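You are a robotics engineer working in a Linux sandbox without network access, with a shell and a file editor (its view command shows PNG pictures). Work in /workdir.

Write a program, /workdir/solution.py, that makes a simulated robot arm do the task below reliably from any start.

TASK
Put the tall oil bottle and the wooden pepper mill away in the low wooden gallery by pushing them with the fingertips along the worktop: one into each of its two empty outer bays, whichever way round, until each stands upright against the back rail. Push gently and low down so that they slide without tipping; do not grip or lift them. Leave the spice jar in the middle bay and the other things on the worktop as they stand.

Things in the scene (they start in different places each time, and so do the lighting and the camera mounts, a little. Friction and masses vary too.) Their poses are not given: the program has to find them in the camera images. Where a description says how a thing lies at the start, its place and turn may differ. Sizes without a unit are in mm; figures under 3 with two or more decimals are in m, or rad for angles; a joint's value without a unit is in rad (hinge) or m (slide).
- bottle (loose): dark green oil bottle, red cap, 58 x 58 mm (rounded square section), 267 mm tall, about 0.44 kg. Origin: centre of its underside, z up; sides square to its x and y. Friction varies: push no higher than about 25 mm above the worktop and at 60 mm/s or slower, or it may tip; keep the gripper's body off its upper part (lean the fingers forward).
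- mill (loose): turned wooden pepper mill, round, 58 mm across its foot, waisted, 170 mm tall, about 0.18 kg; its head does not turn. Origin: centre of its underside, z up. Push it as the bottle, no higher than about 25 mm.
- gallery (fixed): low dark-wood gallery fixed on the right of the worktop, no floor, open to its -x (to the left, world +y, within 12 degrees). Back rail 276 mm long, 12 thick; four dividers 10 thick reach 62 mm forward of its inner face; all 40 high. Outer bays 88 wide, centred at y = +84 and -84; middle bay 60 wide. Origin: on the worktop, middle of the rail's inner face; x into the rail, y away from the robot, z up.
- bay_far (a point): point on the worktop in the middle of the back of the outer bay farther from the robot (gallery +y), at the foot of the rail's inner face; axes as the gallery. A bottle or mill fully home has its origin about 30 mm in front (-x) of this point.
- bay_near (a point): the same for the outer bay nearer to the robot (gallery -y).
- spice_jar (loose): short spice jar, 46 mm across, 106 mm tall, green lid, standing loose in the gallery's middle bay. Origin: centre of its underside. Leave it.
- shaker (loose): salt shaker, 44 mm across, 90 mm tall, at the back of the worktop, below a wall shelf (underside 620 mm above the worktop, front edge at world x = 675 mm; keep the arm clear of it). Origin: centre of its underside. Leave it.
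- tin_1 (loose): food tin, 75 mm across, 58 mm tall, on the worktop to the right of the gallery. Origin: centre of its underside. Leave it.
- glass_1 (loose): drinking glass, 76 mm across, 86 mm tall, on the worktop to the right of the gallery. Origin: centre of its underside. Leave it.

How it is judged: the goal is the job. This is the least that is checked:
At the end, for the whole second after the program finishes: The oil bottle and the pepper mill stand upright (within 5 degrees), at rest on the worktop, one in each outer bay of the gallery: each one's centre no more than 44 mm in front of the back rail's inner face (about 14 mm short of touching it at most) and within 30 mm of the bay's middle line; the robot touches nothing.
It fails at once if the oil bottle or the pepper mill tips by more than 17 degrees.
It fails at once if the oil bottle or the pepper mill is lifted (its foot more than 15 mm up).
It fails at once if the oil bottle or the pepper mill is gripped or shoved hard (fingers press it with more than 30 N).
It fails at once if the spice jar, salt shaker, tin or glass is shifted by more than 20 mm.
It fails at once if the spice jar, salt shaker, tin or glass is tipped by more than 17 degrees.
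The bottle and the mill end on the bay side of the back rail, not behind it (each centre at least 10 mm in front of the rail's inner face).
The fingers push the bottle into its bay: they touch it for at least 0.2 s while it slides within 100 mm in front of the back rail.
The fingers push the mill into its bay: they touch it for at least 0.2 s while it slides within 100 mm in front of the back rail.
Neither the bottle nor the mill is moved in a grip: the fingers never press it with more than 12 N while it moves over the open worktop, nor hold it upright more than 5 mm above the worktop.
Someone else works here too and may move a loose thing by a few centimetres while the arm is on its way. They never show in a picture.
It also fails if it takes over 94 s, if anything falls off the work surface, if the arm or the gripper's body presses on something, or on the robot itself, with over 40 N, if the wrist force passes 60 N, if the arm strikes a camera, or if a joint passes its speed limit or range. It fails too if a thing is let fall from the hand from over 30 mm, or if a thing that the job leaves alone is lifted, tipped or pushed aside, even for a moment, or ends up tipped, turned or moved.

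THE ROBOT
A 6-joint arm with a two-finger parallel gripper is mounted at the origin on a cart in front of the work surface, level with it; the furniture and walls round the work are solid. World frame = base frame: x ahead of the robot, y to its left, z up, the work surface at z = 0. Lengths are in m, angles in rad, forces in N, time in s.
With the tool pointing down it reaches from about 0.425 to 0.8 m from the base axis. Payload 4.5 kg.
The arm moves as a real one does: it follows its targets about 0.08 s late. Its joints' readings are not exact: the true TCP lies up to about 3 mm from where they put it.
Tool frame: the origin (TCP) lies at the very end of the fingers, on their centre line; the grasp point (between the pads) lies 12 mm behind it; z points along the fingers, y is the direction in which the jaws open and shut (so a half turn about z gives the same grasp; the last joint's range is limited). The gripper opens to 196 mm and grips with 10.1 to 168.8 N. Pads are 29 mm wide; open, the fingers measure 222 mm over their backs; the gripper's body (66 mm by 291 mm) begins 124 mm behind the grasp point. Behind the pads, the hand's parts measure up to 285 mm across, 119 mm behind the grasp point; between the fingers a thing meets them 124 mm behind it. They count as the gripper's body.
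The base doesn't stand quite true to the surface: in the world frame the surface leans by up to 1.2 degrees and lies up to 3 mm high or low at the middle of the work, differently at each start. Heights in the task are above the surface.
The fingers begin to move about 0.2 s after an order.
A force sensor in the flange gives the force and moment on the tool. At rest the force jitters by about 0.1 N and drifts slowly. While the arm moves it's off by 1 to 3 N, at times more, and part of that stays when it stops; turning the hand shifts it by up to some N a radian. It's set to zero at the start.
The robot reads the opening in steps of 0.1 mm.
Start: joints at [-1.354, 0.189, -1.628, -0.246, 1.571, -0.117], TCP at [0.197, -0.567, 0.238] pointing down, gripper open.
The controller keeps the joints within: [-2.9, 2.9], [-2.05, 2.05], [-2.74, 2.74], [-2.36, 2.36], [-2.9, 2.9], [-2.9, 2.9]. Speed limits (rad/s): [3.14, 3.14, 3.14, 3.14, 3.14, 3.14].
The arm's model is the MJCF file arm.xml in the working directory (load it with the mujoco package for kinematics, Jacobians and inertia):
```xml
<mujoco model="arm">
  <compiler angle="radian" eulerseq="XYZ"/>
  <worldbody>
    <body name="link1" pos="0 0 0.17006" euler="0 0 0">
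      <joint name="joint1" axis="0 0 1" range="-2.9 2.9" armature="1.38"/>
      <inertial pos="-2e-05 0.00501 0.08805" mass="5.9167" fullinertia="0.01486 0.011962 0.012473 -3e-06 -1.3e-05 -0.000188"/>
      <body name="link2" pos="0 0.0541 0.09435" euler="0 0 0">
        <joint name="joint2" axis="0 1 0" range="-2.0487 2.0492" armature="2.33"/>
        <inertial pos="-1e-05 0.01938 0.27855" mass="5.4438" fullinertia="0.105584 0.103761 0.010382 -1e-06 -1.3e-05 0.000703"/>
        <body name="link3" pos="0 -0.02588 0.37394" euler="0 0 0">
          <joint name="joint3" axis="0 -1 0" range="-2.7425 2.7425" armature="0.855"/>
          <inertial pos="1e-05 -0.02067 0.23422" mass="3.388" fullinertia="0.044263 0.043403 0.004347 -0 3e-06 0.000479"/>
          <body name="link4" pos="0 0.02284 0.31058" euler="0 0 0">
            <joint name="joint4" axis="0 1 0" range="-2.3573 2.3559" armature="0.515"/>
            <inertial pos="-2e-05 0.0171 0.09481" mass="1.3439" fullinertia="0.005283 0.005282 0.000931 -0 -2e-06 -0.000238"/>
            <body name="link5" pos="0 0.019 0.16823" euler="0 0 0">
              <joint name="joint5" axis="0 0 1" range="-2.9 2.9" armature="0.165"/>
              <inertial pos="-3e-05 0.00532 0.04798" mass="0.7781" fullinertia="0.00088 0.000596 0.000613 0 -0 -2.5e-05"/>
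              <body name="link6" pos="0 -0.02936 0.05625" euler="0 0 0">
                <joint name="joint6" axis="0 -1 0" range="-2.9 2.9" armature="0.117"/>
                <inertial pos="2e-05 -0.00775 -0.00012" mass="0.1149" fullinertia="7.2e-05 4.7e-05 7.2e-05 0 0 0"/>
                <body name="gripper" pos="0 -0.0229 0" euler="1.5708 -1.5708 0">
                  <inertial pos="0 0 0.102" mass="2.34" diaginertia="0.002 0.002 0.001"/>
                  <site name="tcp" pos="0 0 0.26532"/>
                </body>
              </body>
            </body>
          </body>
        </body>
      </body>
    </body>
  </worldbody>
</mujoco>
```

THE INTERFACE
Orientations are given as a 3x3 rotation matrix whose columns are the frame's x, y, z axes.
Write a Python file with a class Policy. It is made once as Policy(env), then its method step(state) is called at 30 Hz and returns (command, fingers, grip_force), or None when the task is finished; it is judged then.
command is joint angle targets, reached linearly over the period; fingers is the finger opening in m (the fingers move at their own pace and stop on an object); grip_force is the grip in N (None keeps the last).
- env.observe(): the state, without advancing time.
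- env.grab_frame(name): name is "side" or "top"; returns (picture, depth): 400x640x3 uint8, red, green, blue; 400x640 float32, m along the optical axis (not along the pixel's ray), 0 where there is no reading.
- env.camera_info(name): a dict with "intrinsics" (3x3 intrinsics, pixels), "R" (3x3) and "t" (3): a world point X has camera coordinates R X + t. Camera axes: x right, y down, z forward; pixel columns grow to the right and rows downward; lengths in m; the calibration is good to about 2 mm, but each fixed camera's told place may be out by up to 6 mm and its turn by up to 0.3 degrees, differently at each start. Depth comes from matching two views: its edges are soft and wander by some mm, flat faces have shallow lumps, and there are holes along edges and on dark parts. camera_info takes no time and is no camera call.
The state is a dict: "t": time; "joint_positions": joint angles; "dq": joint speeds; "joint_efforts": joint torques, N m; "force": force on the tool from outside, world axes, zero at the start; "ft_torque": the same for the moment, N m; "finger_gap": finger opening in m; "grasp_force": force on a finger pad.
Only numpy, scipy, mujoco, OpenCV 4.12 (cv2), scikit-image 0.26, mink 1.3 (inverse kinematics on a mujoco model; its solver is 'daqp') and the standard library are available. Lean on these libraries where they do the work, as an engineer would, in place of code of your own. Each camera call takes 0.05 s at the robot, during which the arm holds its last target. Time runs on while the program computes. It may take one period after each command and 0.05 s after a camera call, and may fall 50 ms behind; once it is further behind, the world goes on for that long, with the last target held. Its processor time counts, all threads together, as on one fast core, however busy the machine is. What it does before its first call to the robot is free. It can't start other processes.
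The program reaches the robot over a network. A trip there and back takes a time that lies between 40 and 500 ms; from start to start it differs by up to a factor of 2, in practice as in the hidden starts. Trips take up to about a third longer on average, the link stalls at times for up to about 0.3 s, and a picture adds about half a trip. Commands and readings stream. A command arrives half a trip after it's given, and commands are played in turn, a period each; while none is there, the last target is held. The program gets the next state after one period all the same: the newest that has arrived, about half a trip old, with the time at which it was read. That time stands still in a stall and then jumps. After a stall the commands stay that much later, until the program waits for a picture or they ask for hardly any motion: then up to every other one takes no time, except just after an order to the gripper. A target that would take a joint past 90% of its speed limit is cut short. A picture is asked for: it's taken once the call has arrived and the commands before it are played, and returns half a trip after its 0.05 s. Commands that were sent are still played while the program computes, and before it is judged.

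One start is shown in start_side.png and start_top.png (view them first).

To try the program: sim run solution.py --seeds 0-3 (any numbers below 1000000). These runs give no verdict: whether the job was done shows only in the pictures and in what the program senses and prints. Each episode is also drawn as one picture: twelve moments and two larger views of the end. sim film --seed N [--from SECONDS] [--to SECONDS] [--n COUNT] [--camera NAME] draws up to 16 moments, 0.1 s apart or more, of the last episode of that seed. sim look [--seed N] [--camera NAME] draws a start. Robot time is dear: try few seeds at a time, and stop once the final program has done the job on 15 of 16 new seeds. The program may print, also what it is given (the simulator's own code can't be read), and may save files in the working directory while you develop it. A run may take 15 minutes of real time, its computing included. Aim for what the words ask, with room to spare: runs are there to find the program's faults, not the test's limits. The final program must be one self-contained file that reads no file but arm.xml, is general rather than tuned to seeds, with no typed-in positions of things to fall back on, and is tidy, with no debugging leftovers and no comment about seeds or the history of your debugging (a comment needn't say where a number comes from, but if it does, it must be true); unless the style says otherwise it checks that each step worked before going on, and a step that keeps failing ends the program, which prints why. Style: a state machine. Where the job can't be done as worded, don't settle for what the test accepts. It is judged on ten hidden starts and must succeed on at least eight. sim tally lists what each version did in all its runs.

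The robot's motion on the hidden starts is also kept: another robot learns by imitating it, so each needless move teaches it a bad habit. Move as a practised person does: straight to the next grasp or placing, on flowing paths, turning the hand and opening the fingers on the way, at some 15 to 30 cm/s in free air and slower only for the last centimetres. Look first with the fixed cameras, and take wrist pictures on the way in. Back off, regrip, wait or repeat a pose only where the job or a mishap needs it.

View /workdir/start_side.png

View /workdir/start_top.png

```bash
cd /workdir; ls -la; sim --help; sim run --help; sim look --help; sim film --help; nproc; python -V
```

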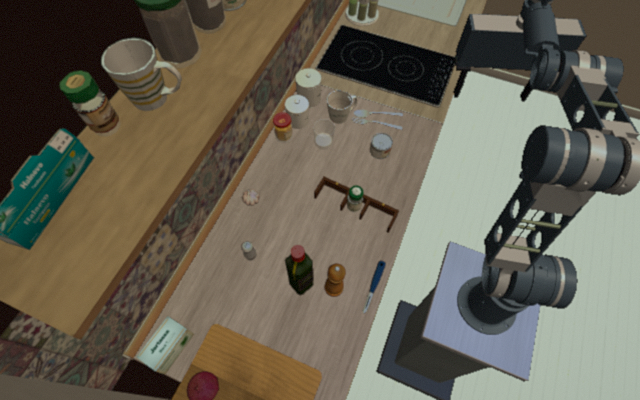

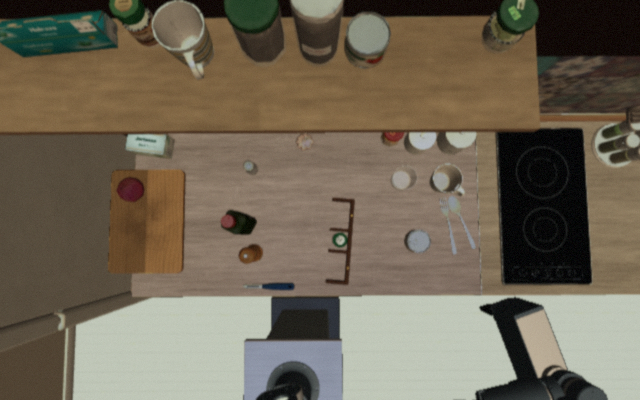

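```text
total 784
drwxr-xr-x  3 agent agent   4096 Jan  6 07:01 .
drwxr-xr-x 23 root  root    4096 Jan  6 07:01 ..
-rw-r--r--  1 agent agent   2099 Jan  1  1970 arm.xml
drwxr-xr-x  2 agent agent   4096 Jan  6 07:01 pics
-rw-r--r--  1 agent agent 400799 Jan  1  1970 start_side.png
-rw-r--r--  1 agent agent 383298 Jan  1  1970 start_top.png
usage: sim [-h] {run,look,film,tally} ...

positional arguments:
  {run,look,film,tally}

options:
  -h, --help            show this help message and exit
usage: sim run [-h] [--seeds SEEDS] [--film] program

positional arguments:
  program

options:
  -h, --help     show this help message and exit
  --seeds SEEDS
  --film
usage: sim look [-h] [--seed SEED] [--camera CAMERA]

options:
  -h, --help       show this help message and exit
  --seed SEED
  --camera CAMERA
usage: sim film [-h] [--seed SEED] [--from START] [--to STOP] [--n N]
                [--camera CAMERA]

options:
  -h, --help       show this help message and exit
  --seed SEED
  --from START
  --to STOP
  --n N
  --camera CAMERA
4
Python 3.13.15
```

```bash
cd /workdir; mkdir -p data; cat > cap.py <<'E'
import numpy as np, pickle, time, os
class Policy:
    def __init__(s, env):
        s.env=env
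        d={}
        d['s0']=env.observe()
        for n in ('top','side'):
            d[n]=[env.grab_frame(n) for _ in range(2)]
            d[n+'_info']=env.camera_info(n)
            print(n, env.observe()['t'])
        k=len(os.listdir('data'))
        pickle.dump(d,open('data/c_%d.pkl'%int(abs(d['top_info']['t'][0])*1e7),'wb'))
        print(int(abs(d['top_info']['t'][0])*1e7), d['s0'], d['top_info'], d['side_info'])
    def step(s, st): return None
E
sim run cap.py --seeds 0-7; ls data pics
```

```text
seed 0: ran (1.9 s)
  peaks (forces smoothed over 0.04 s; joint_speed as a share of its limit): {'wrist_N': 0.03, 'joint_speed': 0.0}
  printed:
    top 0.2667
    side 0.5667
    1018566 {'t': 0.0, 'joint_positions': array([-1.35400151,  0.18927896, -1.62802145, -0.24561582,  1.5708016 ,
           -0.11700742]), 'dq': array([ 3.99463941e-04, -2.60557309e-04, -8.12830716e-04, -4.02094573e-04,
           -5.26150492e-04,  5.61134793e-05]), 'joint_efforts': array([-1.17308944e-01, -3.71043408e+01,  3.14767041e+01, -8.27717350e+00,
           -1.88191518e-02,  1.35728565e-02]), 'force': array([0., 0., 0.]), 'ft_torque': array([-4.71763650e-05, -6.63786528e-04,  4.01531374e-04]), 'grasp_force': 0.0, 'finger_gap': 0.196444} {'intrinsics': array([[407.35578581,   0.        , 323.52740372],
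           [  0.        , 407.35578581, 201.07643723],
           [  0.        ,   0.        ,   1.        ]]), 'R': array([[ 0.00267461, -0.99995199, -0.00942631],
           [-0.99672763, -0.0019042 , -0.08081096],
           [ 0.08078913,  0.0096116 , -0.99668487]]), 't': array([-0.10185667,  0.59291629,  1.30714567])} {'intrinsics': array([[406.04129555,   0.        , 318.37440947],
           [  0.        , 406.04129555, 197.40399555],
           [  0.        ,   0.        ,   1.        ]]), 'R': array([[-0.93628866, -0.35111868, -0.00890019],
           [-0.30593415,  0.82772395, -0.47040127],
           [ 0.17253357, -0.43770851, -0.88240775]]), 't': array([0.48915983, 0.30008313, 1.200675  ])}
seed 1: ran (1.92 s)
  peaks (forces smoothed over 0.04 s; joint_speed as a share of its limit): {'wrist_N': 0.04, 'joint_speed': 0.0}
  printed:
    top 0.2833
    side 0.5917
    1070469 {'t': 0.0, 'joint_positions': array([-1.35400651,  0.18928664, -1.62802642, -0.24562044,  1.57079392,
           -0.11699815]), 'dq': array([-2.34639089e-04,  1.79705805e-05, -5.51725340e-04, -2.80245915e-04,
            4.67922632e-04,  1.84246401e-04]), 'joint_efforts': array([ 6.53491522e-01, -3.74380838e+01,  3.14169779e+01, -8.24398650e+00,
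            8.07126489e-02,  3.16786177e-02]), 'force': array([0., 0., 0.]), 'ft_torque': array([0.00769366, 0.00512881, 0.00289906]), 'grasp_force': 0.0, 'finger_gap': 0.196444} {'intrinsics': array([[407.35578581,   0.        , 323.52740372],
           [  0.        , 407.35578581, 201.07643723],
           [  0.        ,   0.        ,   1.        ]]), 'R': array([[-0.01918563, -0.99979189,  0.00693511],
           [-0.99901418,  0.01889206, -0.04017151],
           [ 0.04003213, -0.00769899, -0.99916873]]), 't': array([-0.10704694,  0.56270644,  1.32148244])} {'intrinsics': array([[406.04129555,   0.        , 318.37440947],
           [  0.        , 406.04129555, 197.40399555],
           [  0.        ,   0.        ,   1.        ]]), 'R': array([[-0.9462286 , -0.32321628,  0.01351572],
           [-0.2914364 ,  0.83356794, -0.46928596],
           [ 0.14041459, -0.44799076, -0.88294282]]), 't': array([0.49454809, 0.29350122, 1.23535549])}
seed 2: ran (2.06 s)
  peaks (forces smoothed over 0.04 s; joint_speed as a share of its limit): {'wrist_N': 0.03, 'joint_speed': 0.0}
  printed:
    top 0.3417
    side 0.7167
    955576 {'t': 0.0, 'joint_positions': array([-1.35399121,  0.18928069, -1.62877066, -0.24562031,  1.57080114,
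           -0.11699558]), 'dq': array([-8.75038898e-05, -3.94350110e-04,  3.25394839e-04,  5.51623237e-04,
            4.47795860e-04, -3.44557253e-04]), 'joint_efforts': array([-2.97396517e-01, -3.71049486e+01,  2.93320389e+01, -8.27611651e+00,
           -3.03896774e-02, -2.45012011e-02]), 'force': array([0., 0., 0.]), 'ft_torque': array([-0.00011811,  0.00111772,  0.00084287]), 'grasp_force': 0.0, 'finger_gap': 0.196444} {'intrinsics': array([[407.35578581,   0.        , 323.52740372],
           [  0.        , 407.35578581, 201.07643723],
           [  0.        ,   0.        ,   1.        ]]), 'R': array([[-0.02934371, -0.99938687, -0.01910056],
           [-0.99621286,  0.0308045 , -0.08130817],
           [ 0.08184671,  0.01664234, -0.99650597]]), 't': array([-0.09555761,  0.58021882,  1.32949734])} {'intrinsics': array([[406.04129555,   0.        , 318.37440947],
           [  0.        , 406.04129555, 197.40399555],
           [  0.        ,   0.        ,   1.        ]]), 'R': array([[-0.93416007, -0.35614207, -0.02253441],
           [-0.3082772 ,  0.83719399, -0.45174261],
           [ 0.17975022, -0.41505306, -0.89186367]]), 't': array([0.52297246, 0.28977413, 1.20871589])}
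seed 3: ran (1.96 s)
  peaks (forces smoothed over 0.04 s; joint_speed as a share of its limit): {'wrist_N': 0.03, 'joint_speed': 0.0}
  printed:
    top 0.2917
    side 0.625
    1063816 {'t': 0.0, 'joint_positions': array([-1.35398951,  0.18928517, -1.62877136, -0.24562068,  1.57081608,
           -0.11700003]), 'dq': array([-0.00024531,  0.00037106,  0.00043563,  0.0002729 , -0.00021305,
           -0.00043761]), 'joint_efforts': array([-7.76832111e-01, -3.75448973e+01,  2.92199981e+01, -8.19924314e+00,
           -6.20484356e-02, -4.96703838e-03]), 'force': array([0., 0., 0.]), 'ft_torque': array([-0.00605679,  0.00094866,  0.00461725]), 'grasp_force': 0.0, 'finger_gap': 0.196444} {'intrinsics': array([[407.35578581,   0.        , 323.52740372],
           [  0.        , 407.35578581, 201.07643723],
           [  0.        ,   0.        ,   1.        ]]), 'R': array([[-0.01237907, -0.99988006, -0.00930703],
           [-0.99637755,  0.0131178 , -0.08402207],
           [ 0.08413408,  0.0082332 , -0.99642043]]), 't': array([-0.10638168,  0.5737805 ,  1.31919556])} {'intrinsics': array([[406.04129555,   0.        , 318.37440947],
           [  0.        , 406.04129555, 197.40399555],
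           [  0.        ,   0.        ,   1.        ]]), 'R': array([[-0.90789979, -0.41914331, -0.00607173],
           [-0.36817879,  0.8042638 , -0.46648057],
           [ 0.20040548, -0.42128213, -0.8845106 ]]), 't': array([0.48568935, 0.31578667, 1.19448542])}
seed 4: ran (1.8 s)
  peaks (forces smoothed over 0.04 s; joint_speed as a share of its limit): {'wrist_N': 0.03, 'joint_speed': 0.0}
  printed:
    top 0.225
    side 0.475
    1005111 {'t': 0.0, 'joint_positions': array([-1.3540042 ,  0.18928786, -1.62876868, -0.24561953,  1.57079689,
           -0.11700019]), 'dq': array([-6.60257462e-05,  1.51111663e-04,  8.08552613e-05, -6.95181945e-04,
           -4.71766374e-04,  2.30176071e-05]), 'joint_efforts': array([ 5.07493942e-01, -3.76054962e+01,  2.92040047e+01, -8.21808244e+00,
            1.79248681e-03, -1.85826548e-02]), 'force': array([0., 0., 0.]), 'ft_torque': array([ 0.00107443, -0.00200954,  0.00940365]), 'grasp_force': 0.0, 'finger_gap': 0.196444} {'intrinsics': array([[407.35578581,   0.        , 323.52740372],
           [  0.        , 407.35578581, 201.07643723],
           [  0.        ,   0.        ,   1.        ]]), 'R': array([[-0.0322903 , -0.99944007,  0.00876782],
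           [-0.99683106,  0.03156545, -0.07301686],
           [ 0.07269922, -0.01109778, -0.99729217]]), 't': array([-0.10051116,  0.60236962,  1.30161306])} {'intrinsics': array([[406.04129555,   0.        , 318.37440947],
           [  0.        , 406.04129555, 197.40399555],
           [  0.        ,   0.        ,   1.        ]]), 'R': array([[-0.91815521, -0.39532543,  0.02662344],
           [-0.3579729 ,  0.79884624, -0.48342537],
           [ 0.16984231, -0.45338999, -0.87498063]]), 't': array([0.48869791, 0.34418516, 1.22330223])}
seed 5: ran (1.87 s)
  peaks (forces smoothed over 0.04 s; joint_speed as a share of its limit): {'wrist_N': 0.03, 'joint_speed': 0.0}
  printed:
    top 0.2583
    side 0.5417
    1038124 {'t': 0.0, 'joint_positions': array([-1.35399515,  0.18927493, -1.62877316, -0.24562493,  1.57080468,
           -0.11700461]), 'dq': array([ 1.96056023e-04,  6.92029707e-04,  9.09211136e-05, -6.88512359e-04,
            3.64092579e-04,  7.08633636e-05]), 'joint_efforts': array([-2.14054565e-01, -3.70514873e+01,  2.93239504e+01, -8.25884672e+00,
           -5.95527042e-02,  1.57575736e-02]), 'force': array([0., 0., 0.]), 'ft_torque': array([-0.00904999, -0.00318298, -0.00077209]), 'grasp_force': 0.0, 'finger_gap': 0.196444} {'intrinsics': array([[407.35578581,   0.        , 323.52740372],
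           [  0.        , 407.35578581, 201.07643723],
           [  0.        ,   0.        ,   1.        ]]), 'R': array([[-0.02027841, -0.99968193, -0.01499407],
           [-0.99570181,  0.0215487 , -0.09007524],
           [ 0.0903697 ,  0.01310304, -0.99582209]]), 't': array([-0.10381247,  0.58499576,  1.32386675])} {'intrinsics': array([[406.04129555,   0.        , 318.37440947],
           [  0.        , 406.04129555, 197.40399555],
           [  0.        ,   0.        ,   1.        ]]), 'R': array([[-0.94599005, -0.32383607, -0.01526518],
           [-0.28513991,  0.85350976, -0.43613795],
           [ 0.15426619, -0.40822945, -0.89975033]]), 't': array([0.51219308, 0.26198929, 1.2122915 ])}
seed 6: ran (1.92 s)
  peaks (forces smoothed over 0.04 s; joint_speed as a share of its limit): {'wrist_N': 0.03, 'joint_speed': 0.0}
  printed:
    top 0.275
    side 0.5833
    1360317 {'t': 0.0, 'joint_positions': array([-1.35400839,  0.18887924, -1.62877257, -0.245622  ,  1.57079101,
           -0.1169959 ]), 'dq': array([-0.00028078,  0.00010367,  0.00045575, -0.00060696, -0.00036905,
            0.00020133]), 'joint_efforts': array([ 4.75775487e-01, -4.28813011e+01,  2.92803554e+01, -8.21266102e+00,
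            6.78220853e-02,  1.51898490e-02]), 'force': array([0., 0., 0.]), 'ft_torque': array([ 0.00111936, -0.0060564 ,  0.00417611]), 'grasp_force': 0.0, 'finger_gap': 0.196444} {'intrinsics': array([[407.35578581,   0.        , 323.52740372],
           [  0.        , 407.35578581, 201.07643723],
           [  0.        ,   0.        ,   1.        ]]), 'R': array([[ 0.02473075, -0.99967325, -0.00646456],
           [-0.99780475, -0.02428611, -0.06161059],
           [ 0.06143346,  0.00797404, -0.99807933]]), 't': array([-0.13603178,  0.56783901,  1.33990856])} {'intrinsics': array([[406.04129555,   0.        , 318.37440947],
           [  0.        , 406.04129555, 197.40399555],
           [  0.        ,   0.        ,   1.        ]]), 'R': array([[-0.92319741, -0.38420578,  0.00961569],
           [-0.34801842,  0.8251049 , -0.4450675 ],
           [ 0.16306355, -0.4142316 , -0.8954454 ]]), 't': array([0.49642587, 0.29993218, 1.22865255])}
seed 7: ran (1.87 s)
  peaks (forces smoothed over 0.04 s; joint_speed as a share of its limit): {'wrist_N': 0.03, 'joint_speed': 0.0}
  printed:
    top 0.2583
    side 0.5417
    1295082 {'t': 0.0, 'joint_positions': array([-1.3539957 ,  0.1888852 , -1.62877519, -0.24562622,  1.57080807,
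           -0.1170037 ]), 'dq': array([-1.24338677e-04, -5.36055482e-04, -6.55982176e-05, -1.10545651e-04,
            4.33880937e-04, -4.74826198e-04]), 'joint_efforts': array([ -0.54972133, -42.58285295,  29.31583056,  -8.20381791,
            -0.07735252,  -0.04730474]), 'force': array([0., 0., 0.]), 'ft_torque': array([ 0.00713701, -0.00248766, -0.00658963]), 'grasp_force': 0.0, 'finger_gap': 0.196444} {'intrinsics': array([[407.35578581,   0.        , 323.52740372],
           [  0.        , 407.35578581, 201.07643723],
           [  0.        ,   0.        ,   1.        ]]), 'R': array([[-0.0147732 , -0.99981891,  0.01199619],
           [-0.99738778,  0.01388676, -0.07088571],
           [ 0.07070628, -0.01301207, -0.99741231]]), 't': array([-0.12950826,  0.56845776,  1.30012547])} {'intrinsics': array([[406.04129555,   0.        , 318.37440947],
           [  0.        , 406.04129555, 197.40399555],
           [  0.        ,   0.        ,   1.        ]]), 'R': array([[-0.91688476, -0.39912559, -0.00459422],
           [-0.35265208,  0.81540847, -0.4590703 ],
           [ 0.18697286, -0.4192944 , -0.88838807]]), 't': array([0.47937759, 0.3215301 , 1.17928471])}
8 run
data:
c_1005111.pkl
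c_1018566.pkl
c_1038124.pkl
c_1063816.pkl
c_1070469.pkl
c_1295082.pkl
c_1360317.pkl
c_955576.pkl

pics:
```

```bash
cd /workdir; i=0; for k in 1018566 1070469 955576 1063816 1005111 1038124 1360317 1295082; do mv data/c_$k.pkl data/s$i.pkl; i=$((i+1)); done
cat > v.py <<'E'
import pickle,cv2,numpy as np
T=[];S=[]
for i in range(8):
    d=pickle.load(open(f'data/s{i}.pkl','rb'))
    T.append(cv2.resize(d['top'][0][0][100:320,160:480,::-1],None,fx=2,fy=2,interpolation=cv2.INTER_CUBIC))
    S.append(cv2.resize(d['side'][0][0][110:350,180:460,::-1],None,fx=2,fy=2,interpolation=cv2.INTER_CUBIC))
cv2.imwrite('pics/T.png',np.vstack([np.hstack(T[i:i+2]) for i in range(0,8,2)]))
cv2.imwrite('pics/S.png',np.vstack([np.hstack(S[i:i+4]) for i in range(0,8,4)]))
d=pickle.load(open(f'data/s0.pkl','rb'))
o=[]
for n,sl in (('top',np.s_[100:320,160:480]),('side',np.s_[110:330,160:480])):
    im,z=d[n][0];c=d[n+'_info'];K=c['intrinsics']
    v,u=np.mgrid[:400,:640]
    P=np.stack([(u-K[0,2])/K[0,0]*z,(v-K[1,2])/K[1,1]*z,z],-1)
    W=(P-c['t'])@c['R']
    h=cv2.applyColorMap(np.clip((W[...,2]+.02)/.12*255,0,255).astype(np.uint8),cv2.COLORMAP_TURBO);h[z==0]=0
    o.append(np.hstack([cv2.resize(x[sl],None,fx=3,fy=3,interpolation=cv2.INTER_NEAREST) for x in (im[...,::-1],h)]))
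cv2.imwrite('pics/D.png',np.vstack(o))
E
python v.py
```

View /workdir/pics/T.png

View /workdir/pics/S.png

View /workdir/pics/D.png

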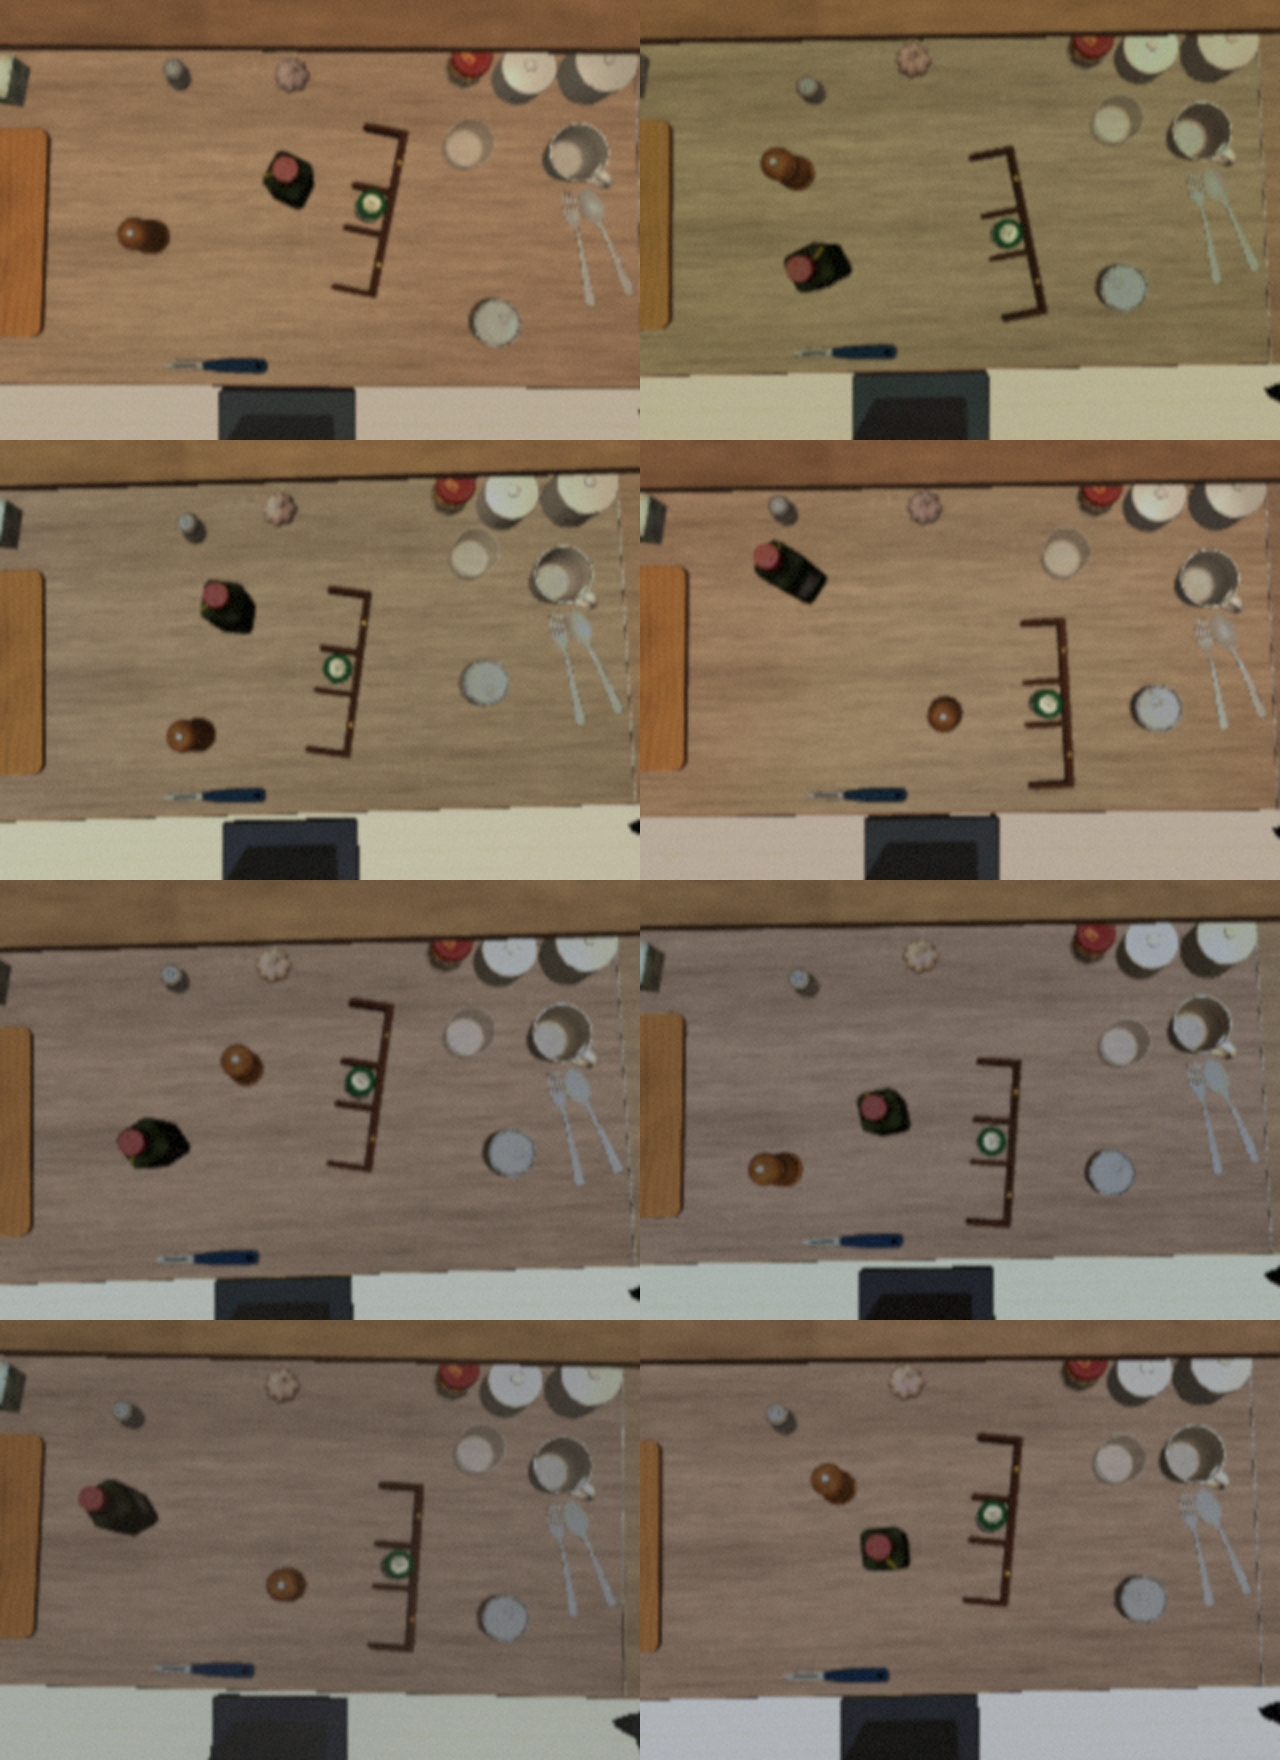

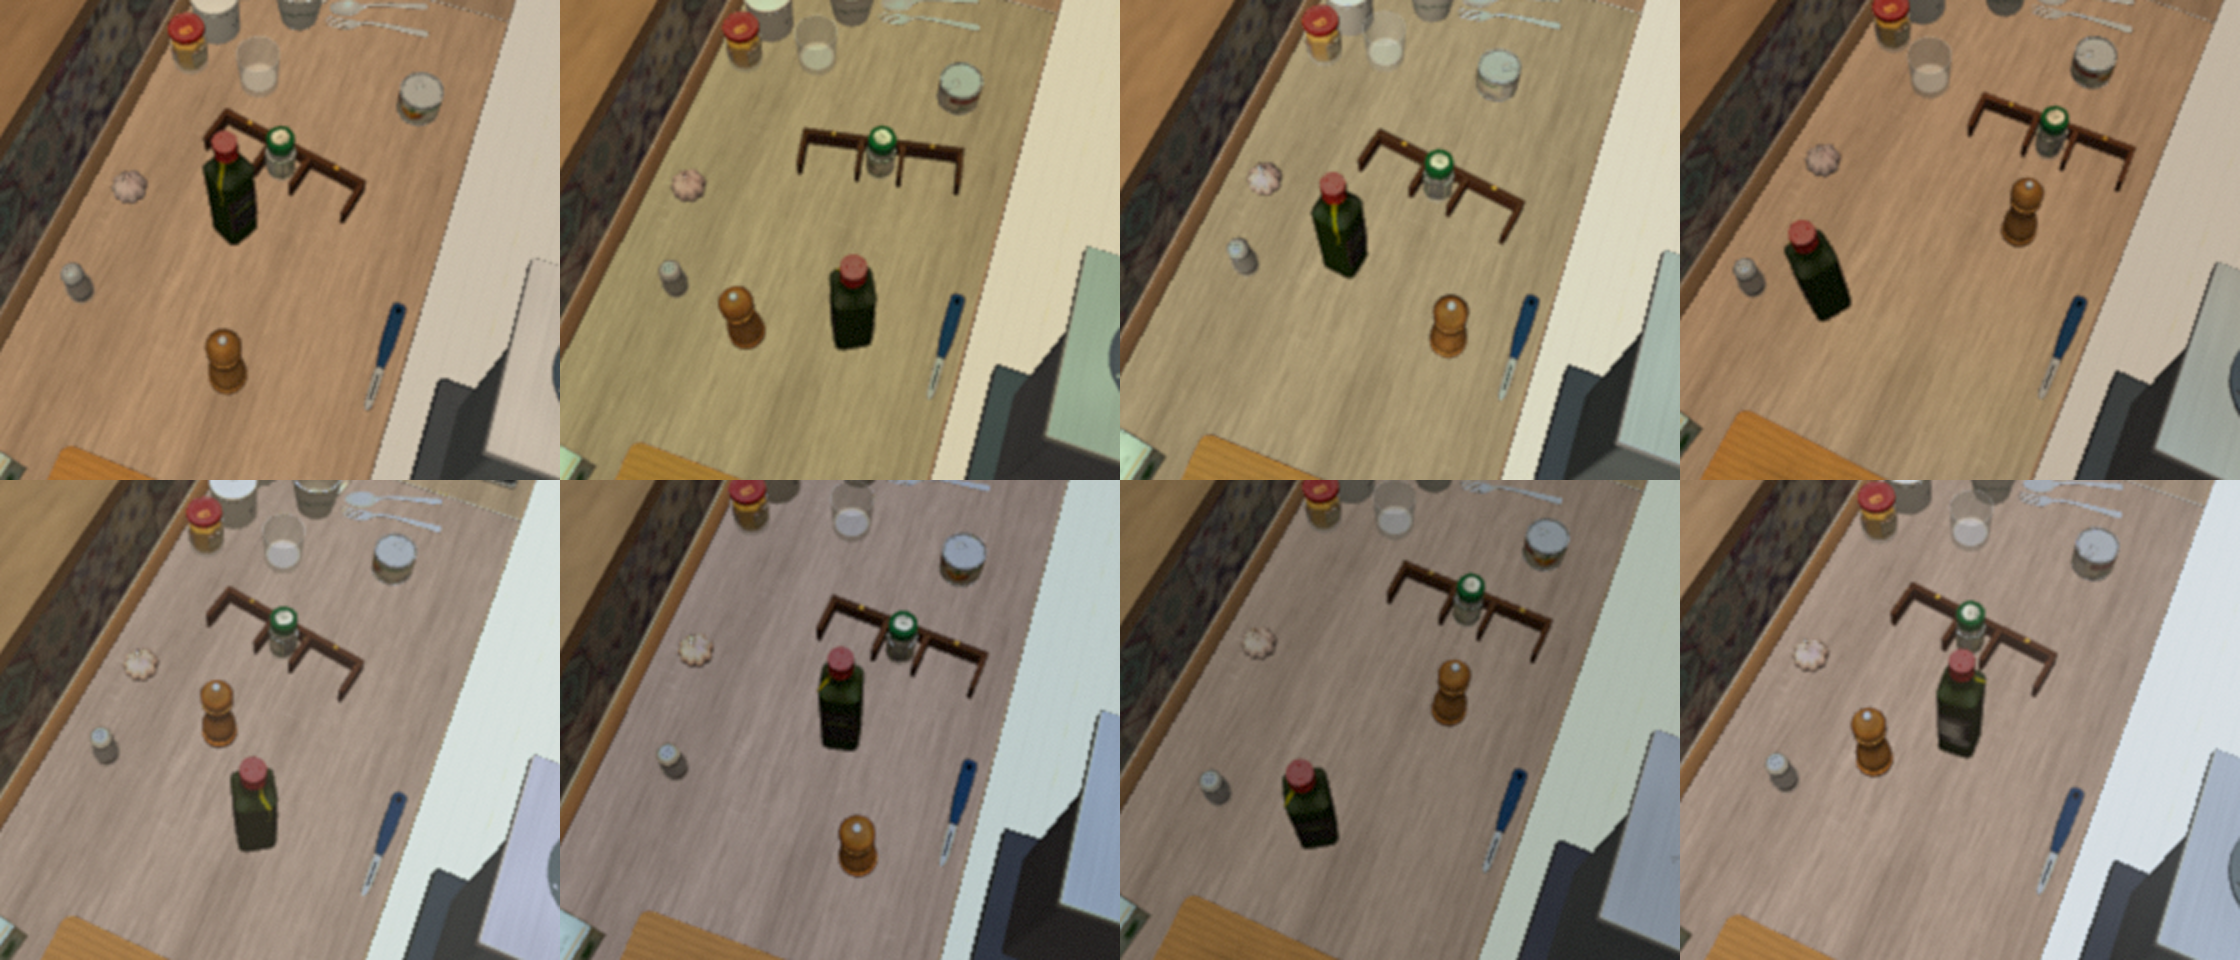

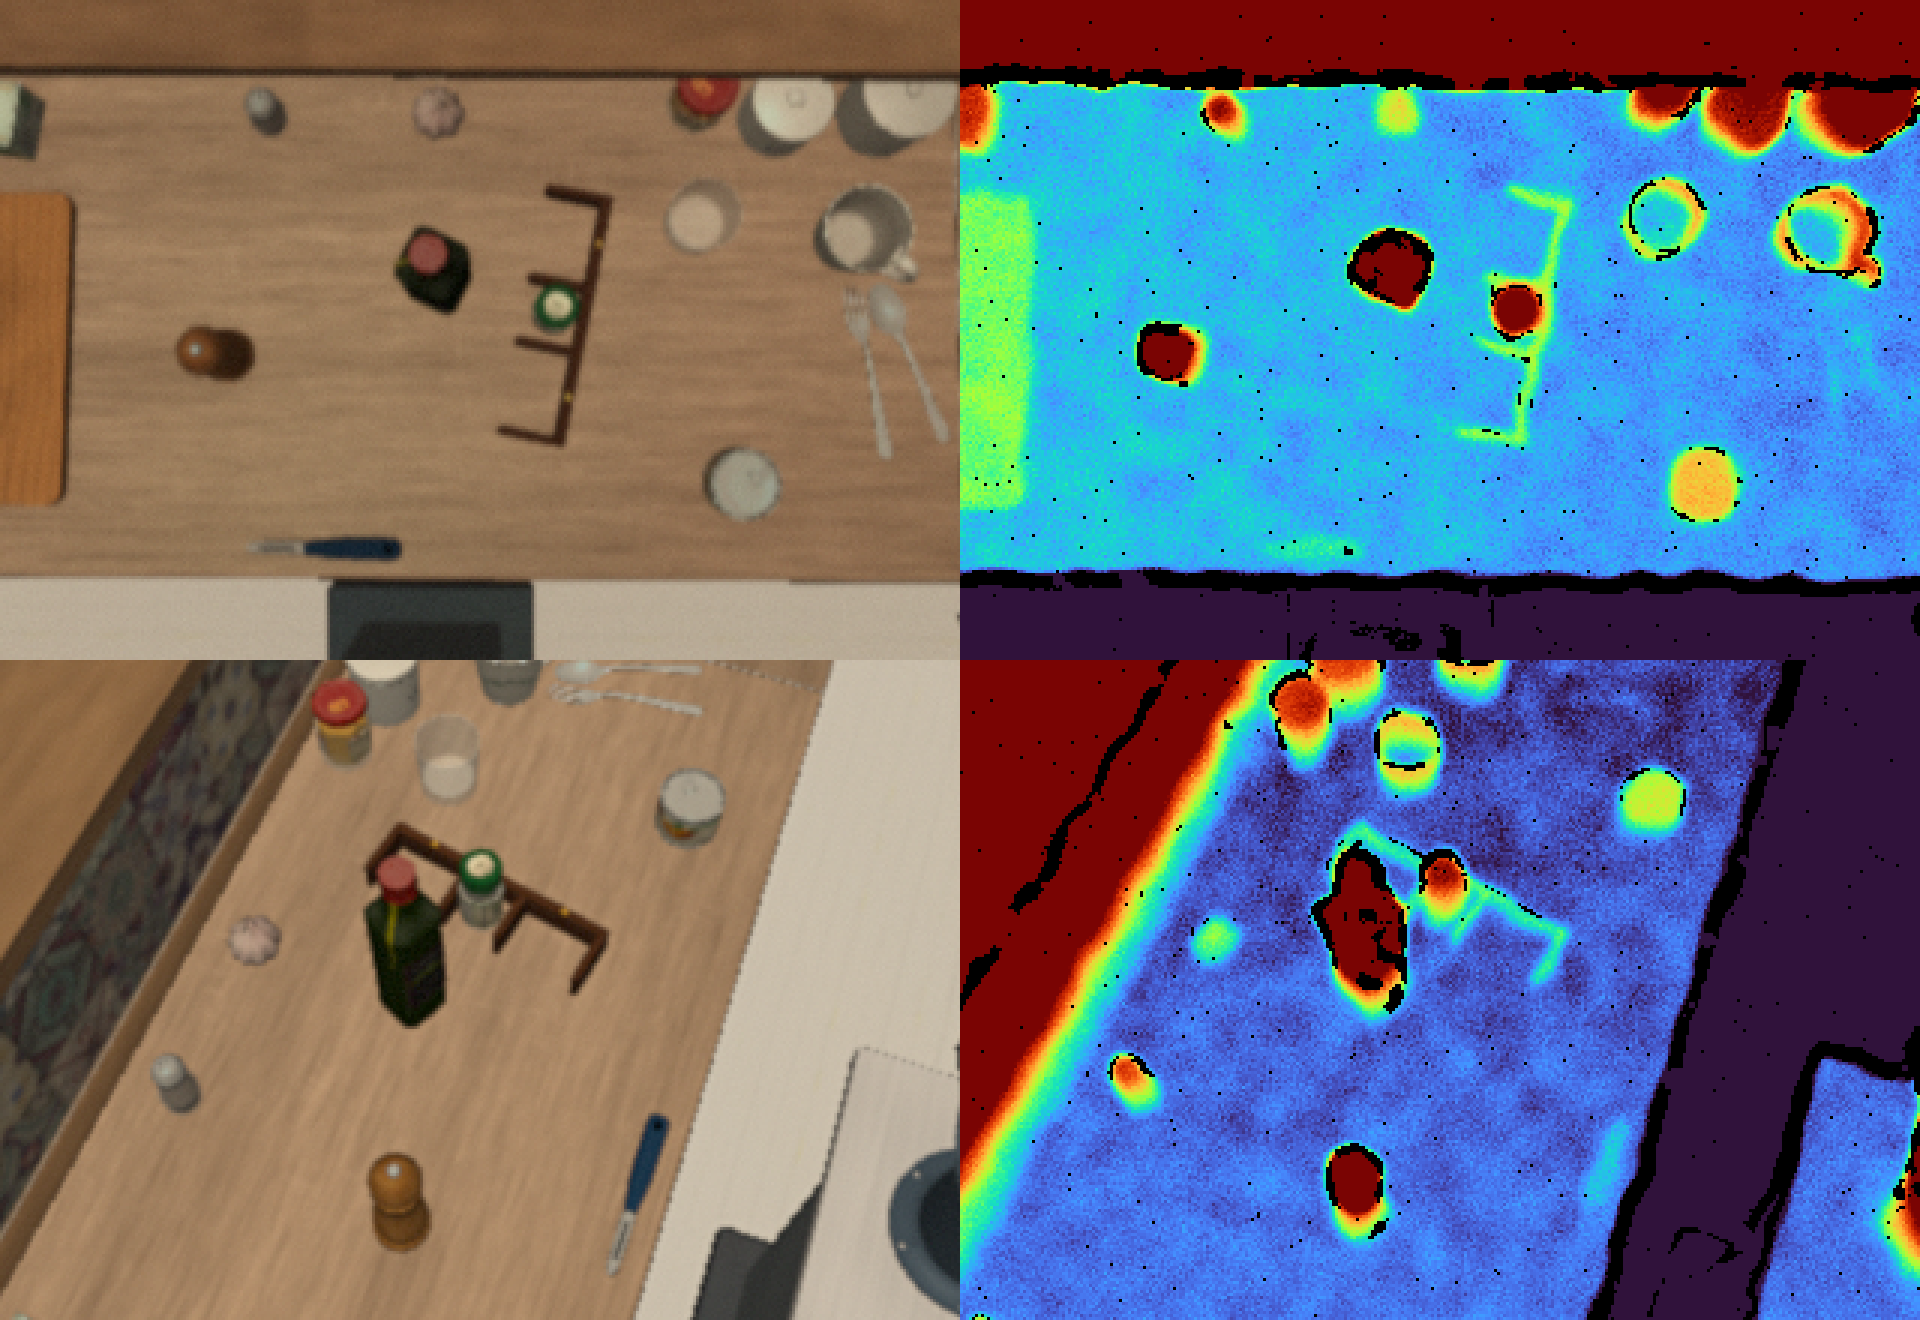

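```bash
cd /workdir; cat > cap2.py <<'E'
import numpy as np, pickle, mujoco, mink
from scipy.spatial.transform import Rotation as Ro
m=mujoco.MjModel.from_xml_path('arm.xml')
def ik(q,p,R):
    c=mink.Configuration(m);c.update(q);t=mink.FrameTask('tcp','site',1,0.3)
    T0=c.get_transform_frame_to_world('tcp','site');T1=mink.SE3.from_rotation_and_translation(mink.SO3.from_matrix(R),np.array(p,float))
    for i in range(60):
        t.set_target(T0.interpolate(T1,min(1,i/40)))
        c.integrate_inplace(mink.solve_ik(c,[t],1,'daqp',1e-6),1)
    return c.q.copy()
def Rh(yaw,lean,roll=0):
    return (Ro.from_euler('z',yaw,degrees=True)*Ro.from_euler('y',-lean,degrees=True)*Ro.from_euler('x',roll,degrees=True)).as_matrix()@np.diag([S,-S,-1.])
S=-1
class Policy:
    def __init__(s, env):
        s.env=env;s.g=s.run()
    def run(s):
        q=s.env.observe()['joint_positions'];out=[]
        for p,R,g in [((.42,-.3,.34),Rh(-90,30),.1),((.46,-.2,.5),Rh(-90,85),.04),((.46,-.2,.45),Rh(-90,85)@Ro.from_euler('z',90,degrees=True).as_matrix(),.04),((.5,-.12,.3),Rh(-90,30),.04),((.52,-.06,.16),Rh(-90,20),.04)]:
            q1=ik(q,p,R);print(q1.round(2));n=int(max(45,abs(q1-q).max()*45))
            for i in range(n+10):
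                u=min(1,i/n);st=yield q+(q1-q)*u*u*(3-2*u),g,20
            q=q1
            out.append(dict(st=st,**{k:s.env.grab_frame(k) for k in('top','side')},**{k+'_info':s.env.camera_info(k) for k in('top','side')}))
        pickle.dump(out,open('data/hand.pkl','wb'))
    def step(s, st):
        try: return s.g.send(st if getattr(s,'k',0) else None)
        except StopIteration: return None
        finally: s.k=1
if __name__=='__main__':
    d=mujoco.MjData(m);q=d.qpos[:]=np.array([-1.354, 0.189, -1.628, -0.246, 1.571, -0.117]);mujoco.mj_forward(m,d);print(d.site_xmat.reshape(3,3).round(2),d.xpos.round(3))
    for S in (1,-1): print(ik(q,(.42,-.3,.34),Rh(-90,30)),ik(q,(.5,.2,.02),Rh(-90,30)),ik(q,(.39,-.1,.02),Rh(-90,30)))
E
python cap2.py
```

```text
[[ 0.33 -0.94  0.  ]
 [-0.94 -0.33  0.  ]
 [-0.   -0.   -1.  ]] [[ 0.     0.     0.   ]
 [ 0.     0.     0.17 ]
 [ 0.053  0.012  0.264]
 [ 0.043 -0.063  0.632]
 [ 0.13  -0.352  0.556]
 [ 0.185 -0.512  0.556]
 [ 0.197 -0.567  0.527]
 [ 0.197 -0.567  0.504]]
[-0.4831195  -0.21911222 -2.02560806 -0.49773364  1.11210314  1.02616812] [ 0.50833725  0.52808406 -1.88452891 -0.5678672   1.11878503  2.14249688] [-0.0289647   0.44551078 -2.68787916 -1.57930826  1.04743958  1.53735233]
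[-0.48311991 -0.21911099 -2.02561234 -0.49774634  1.11210706 -2.11542807] [ 0.50833756  0.52808575 -1.8845327  -0.56787941  1.11878114 -0.99909845] [-0.02896473  0.44552239 -2.68788131 -1.57933051  1.04743983 -1.60424459]
```

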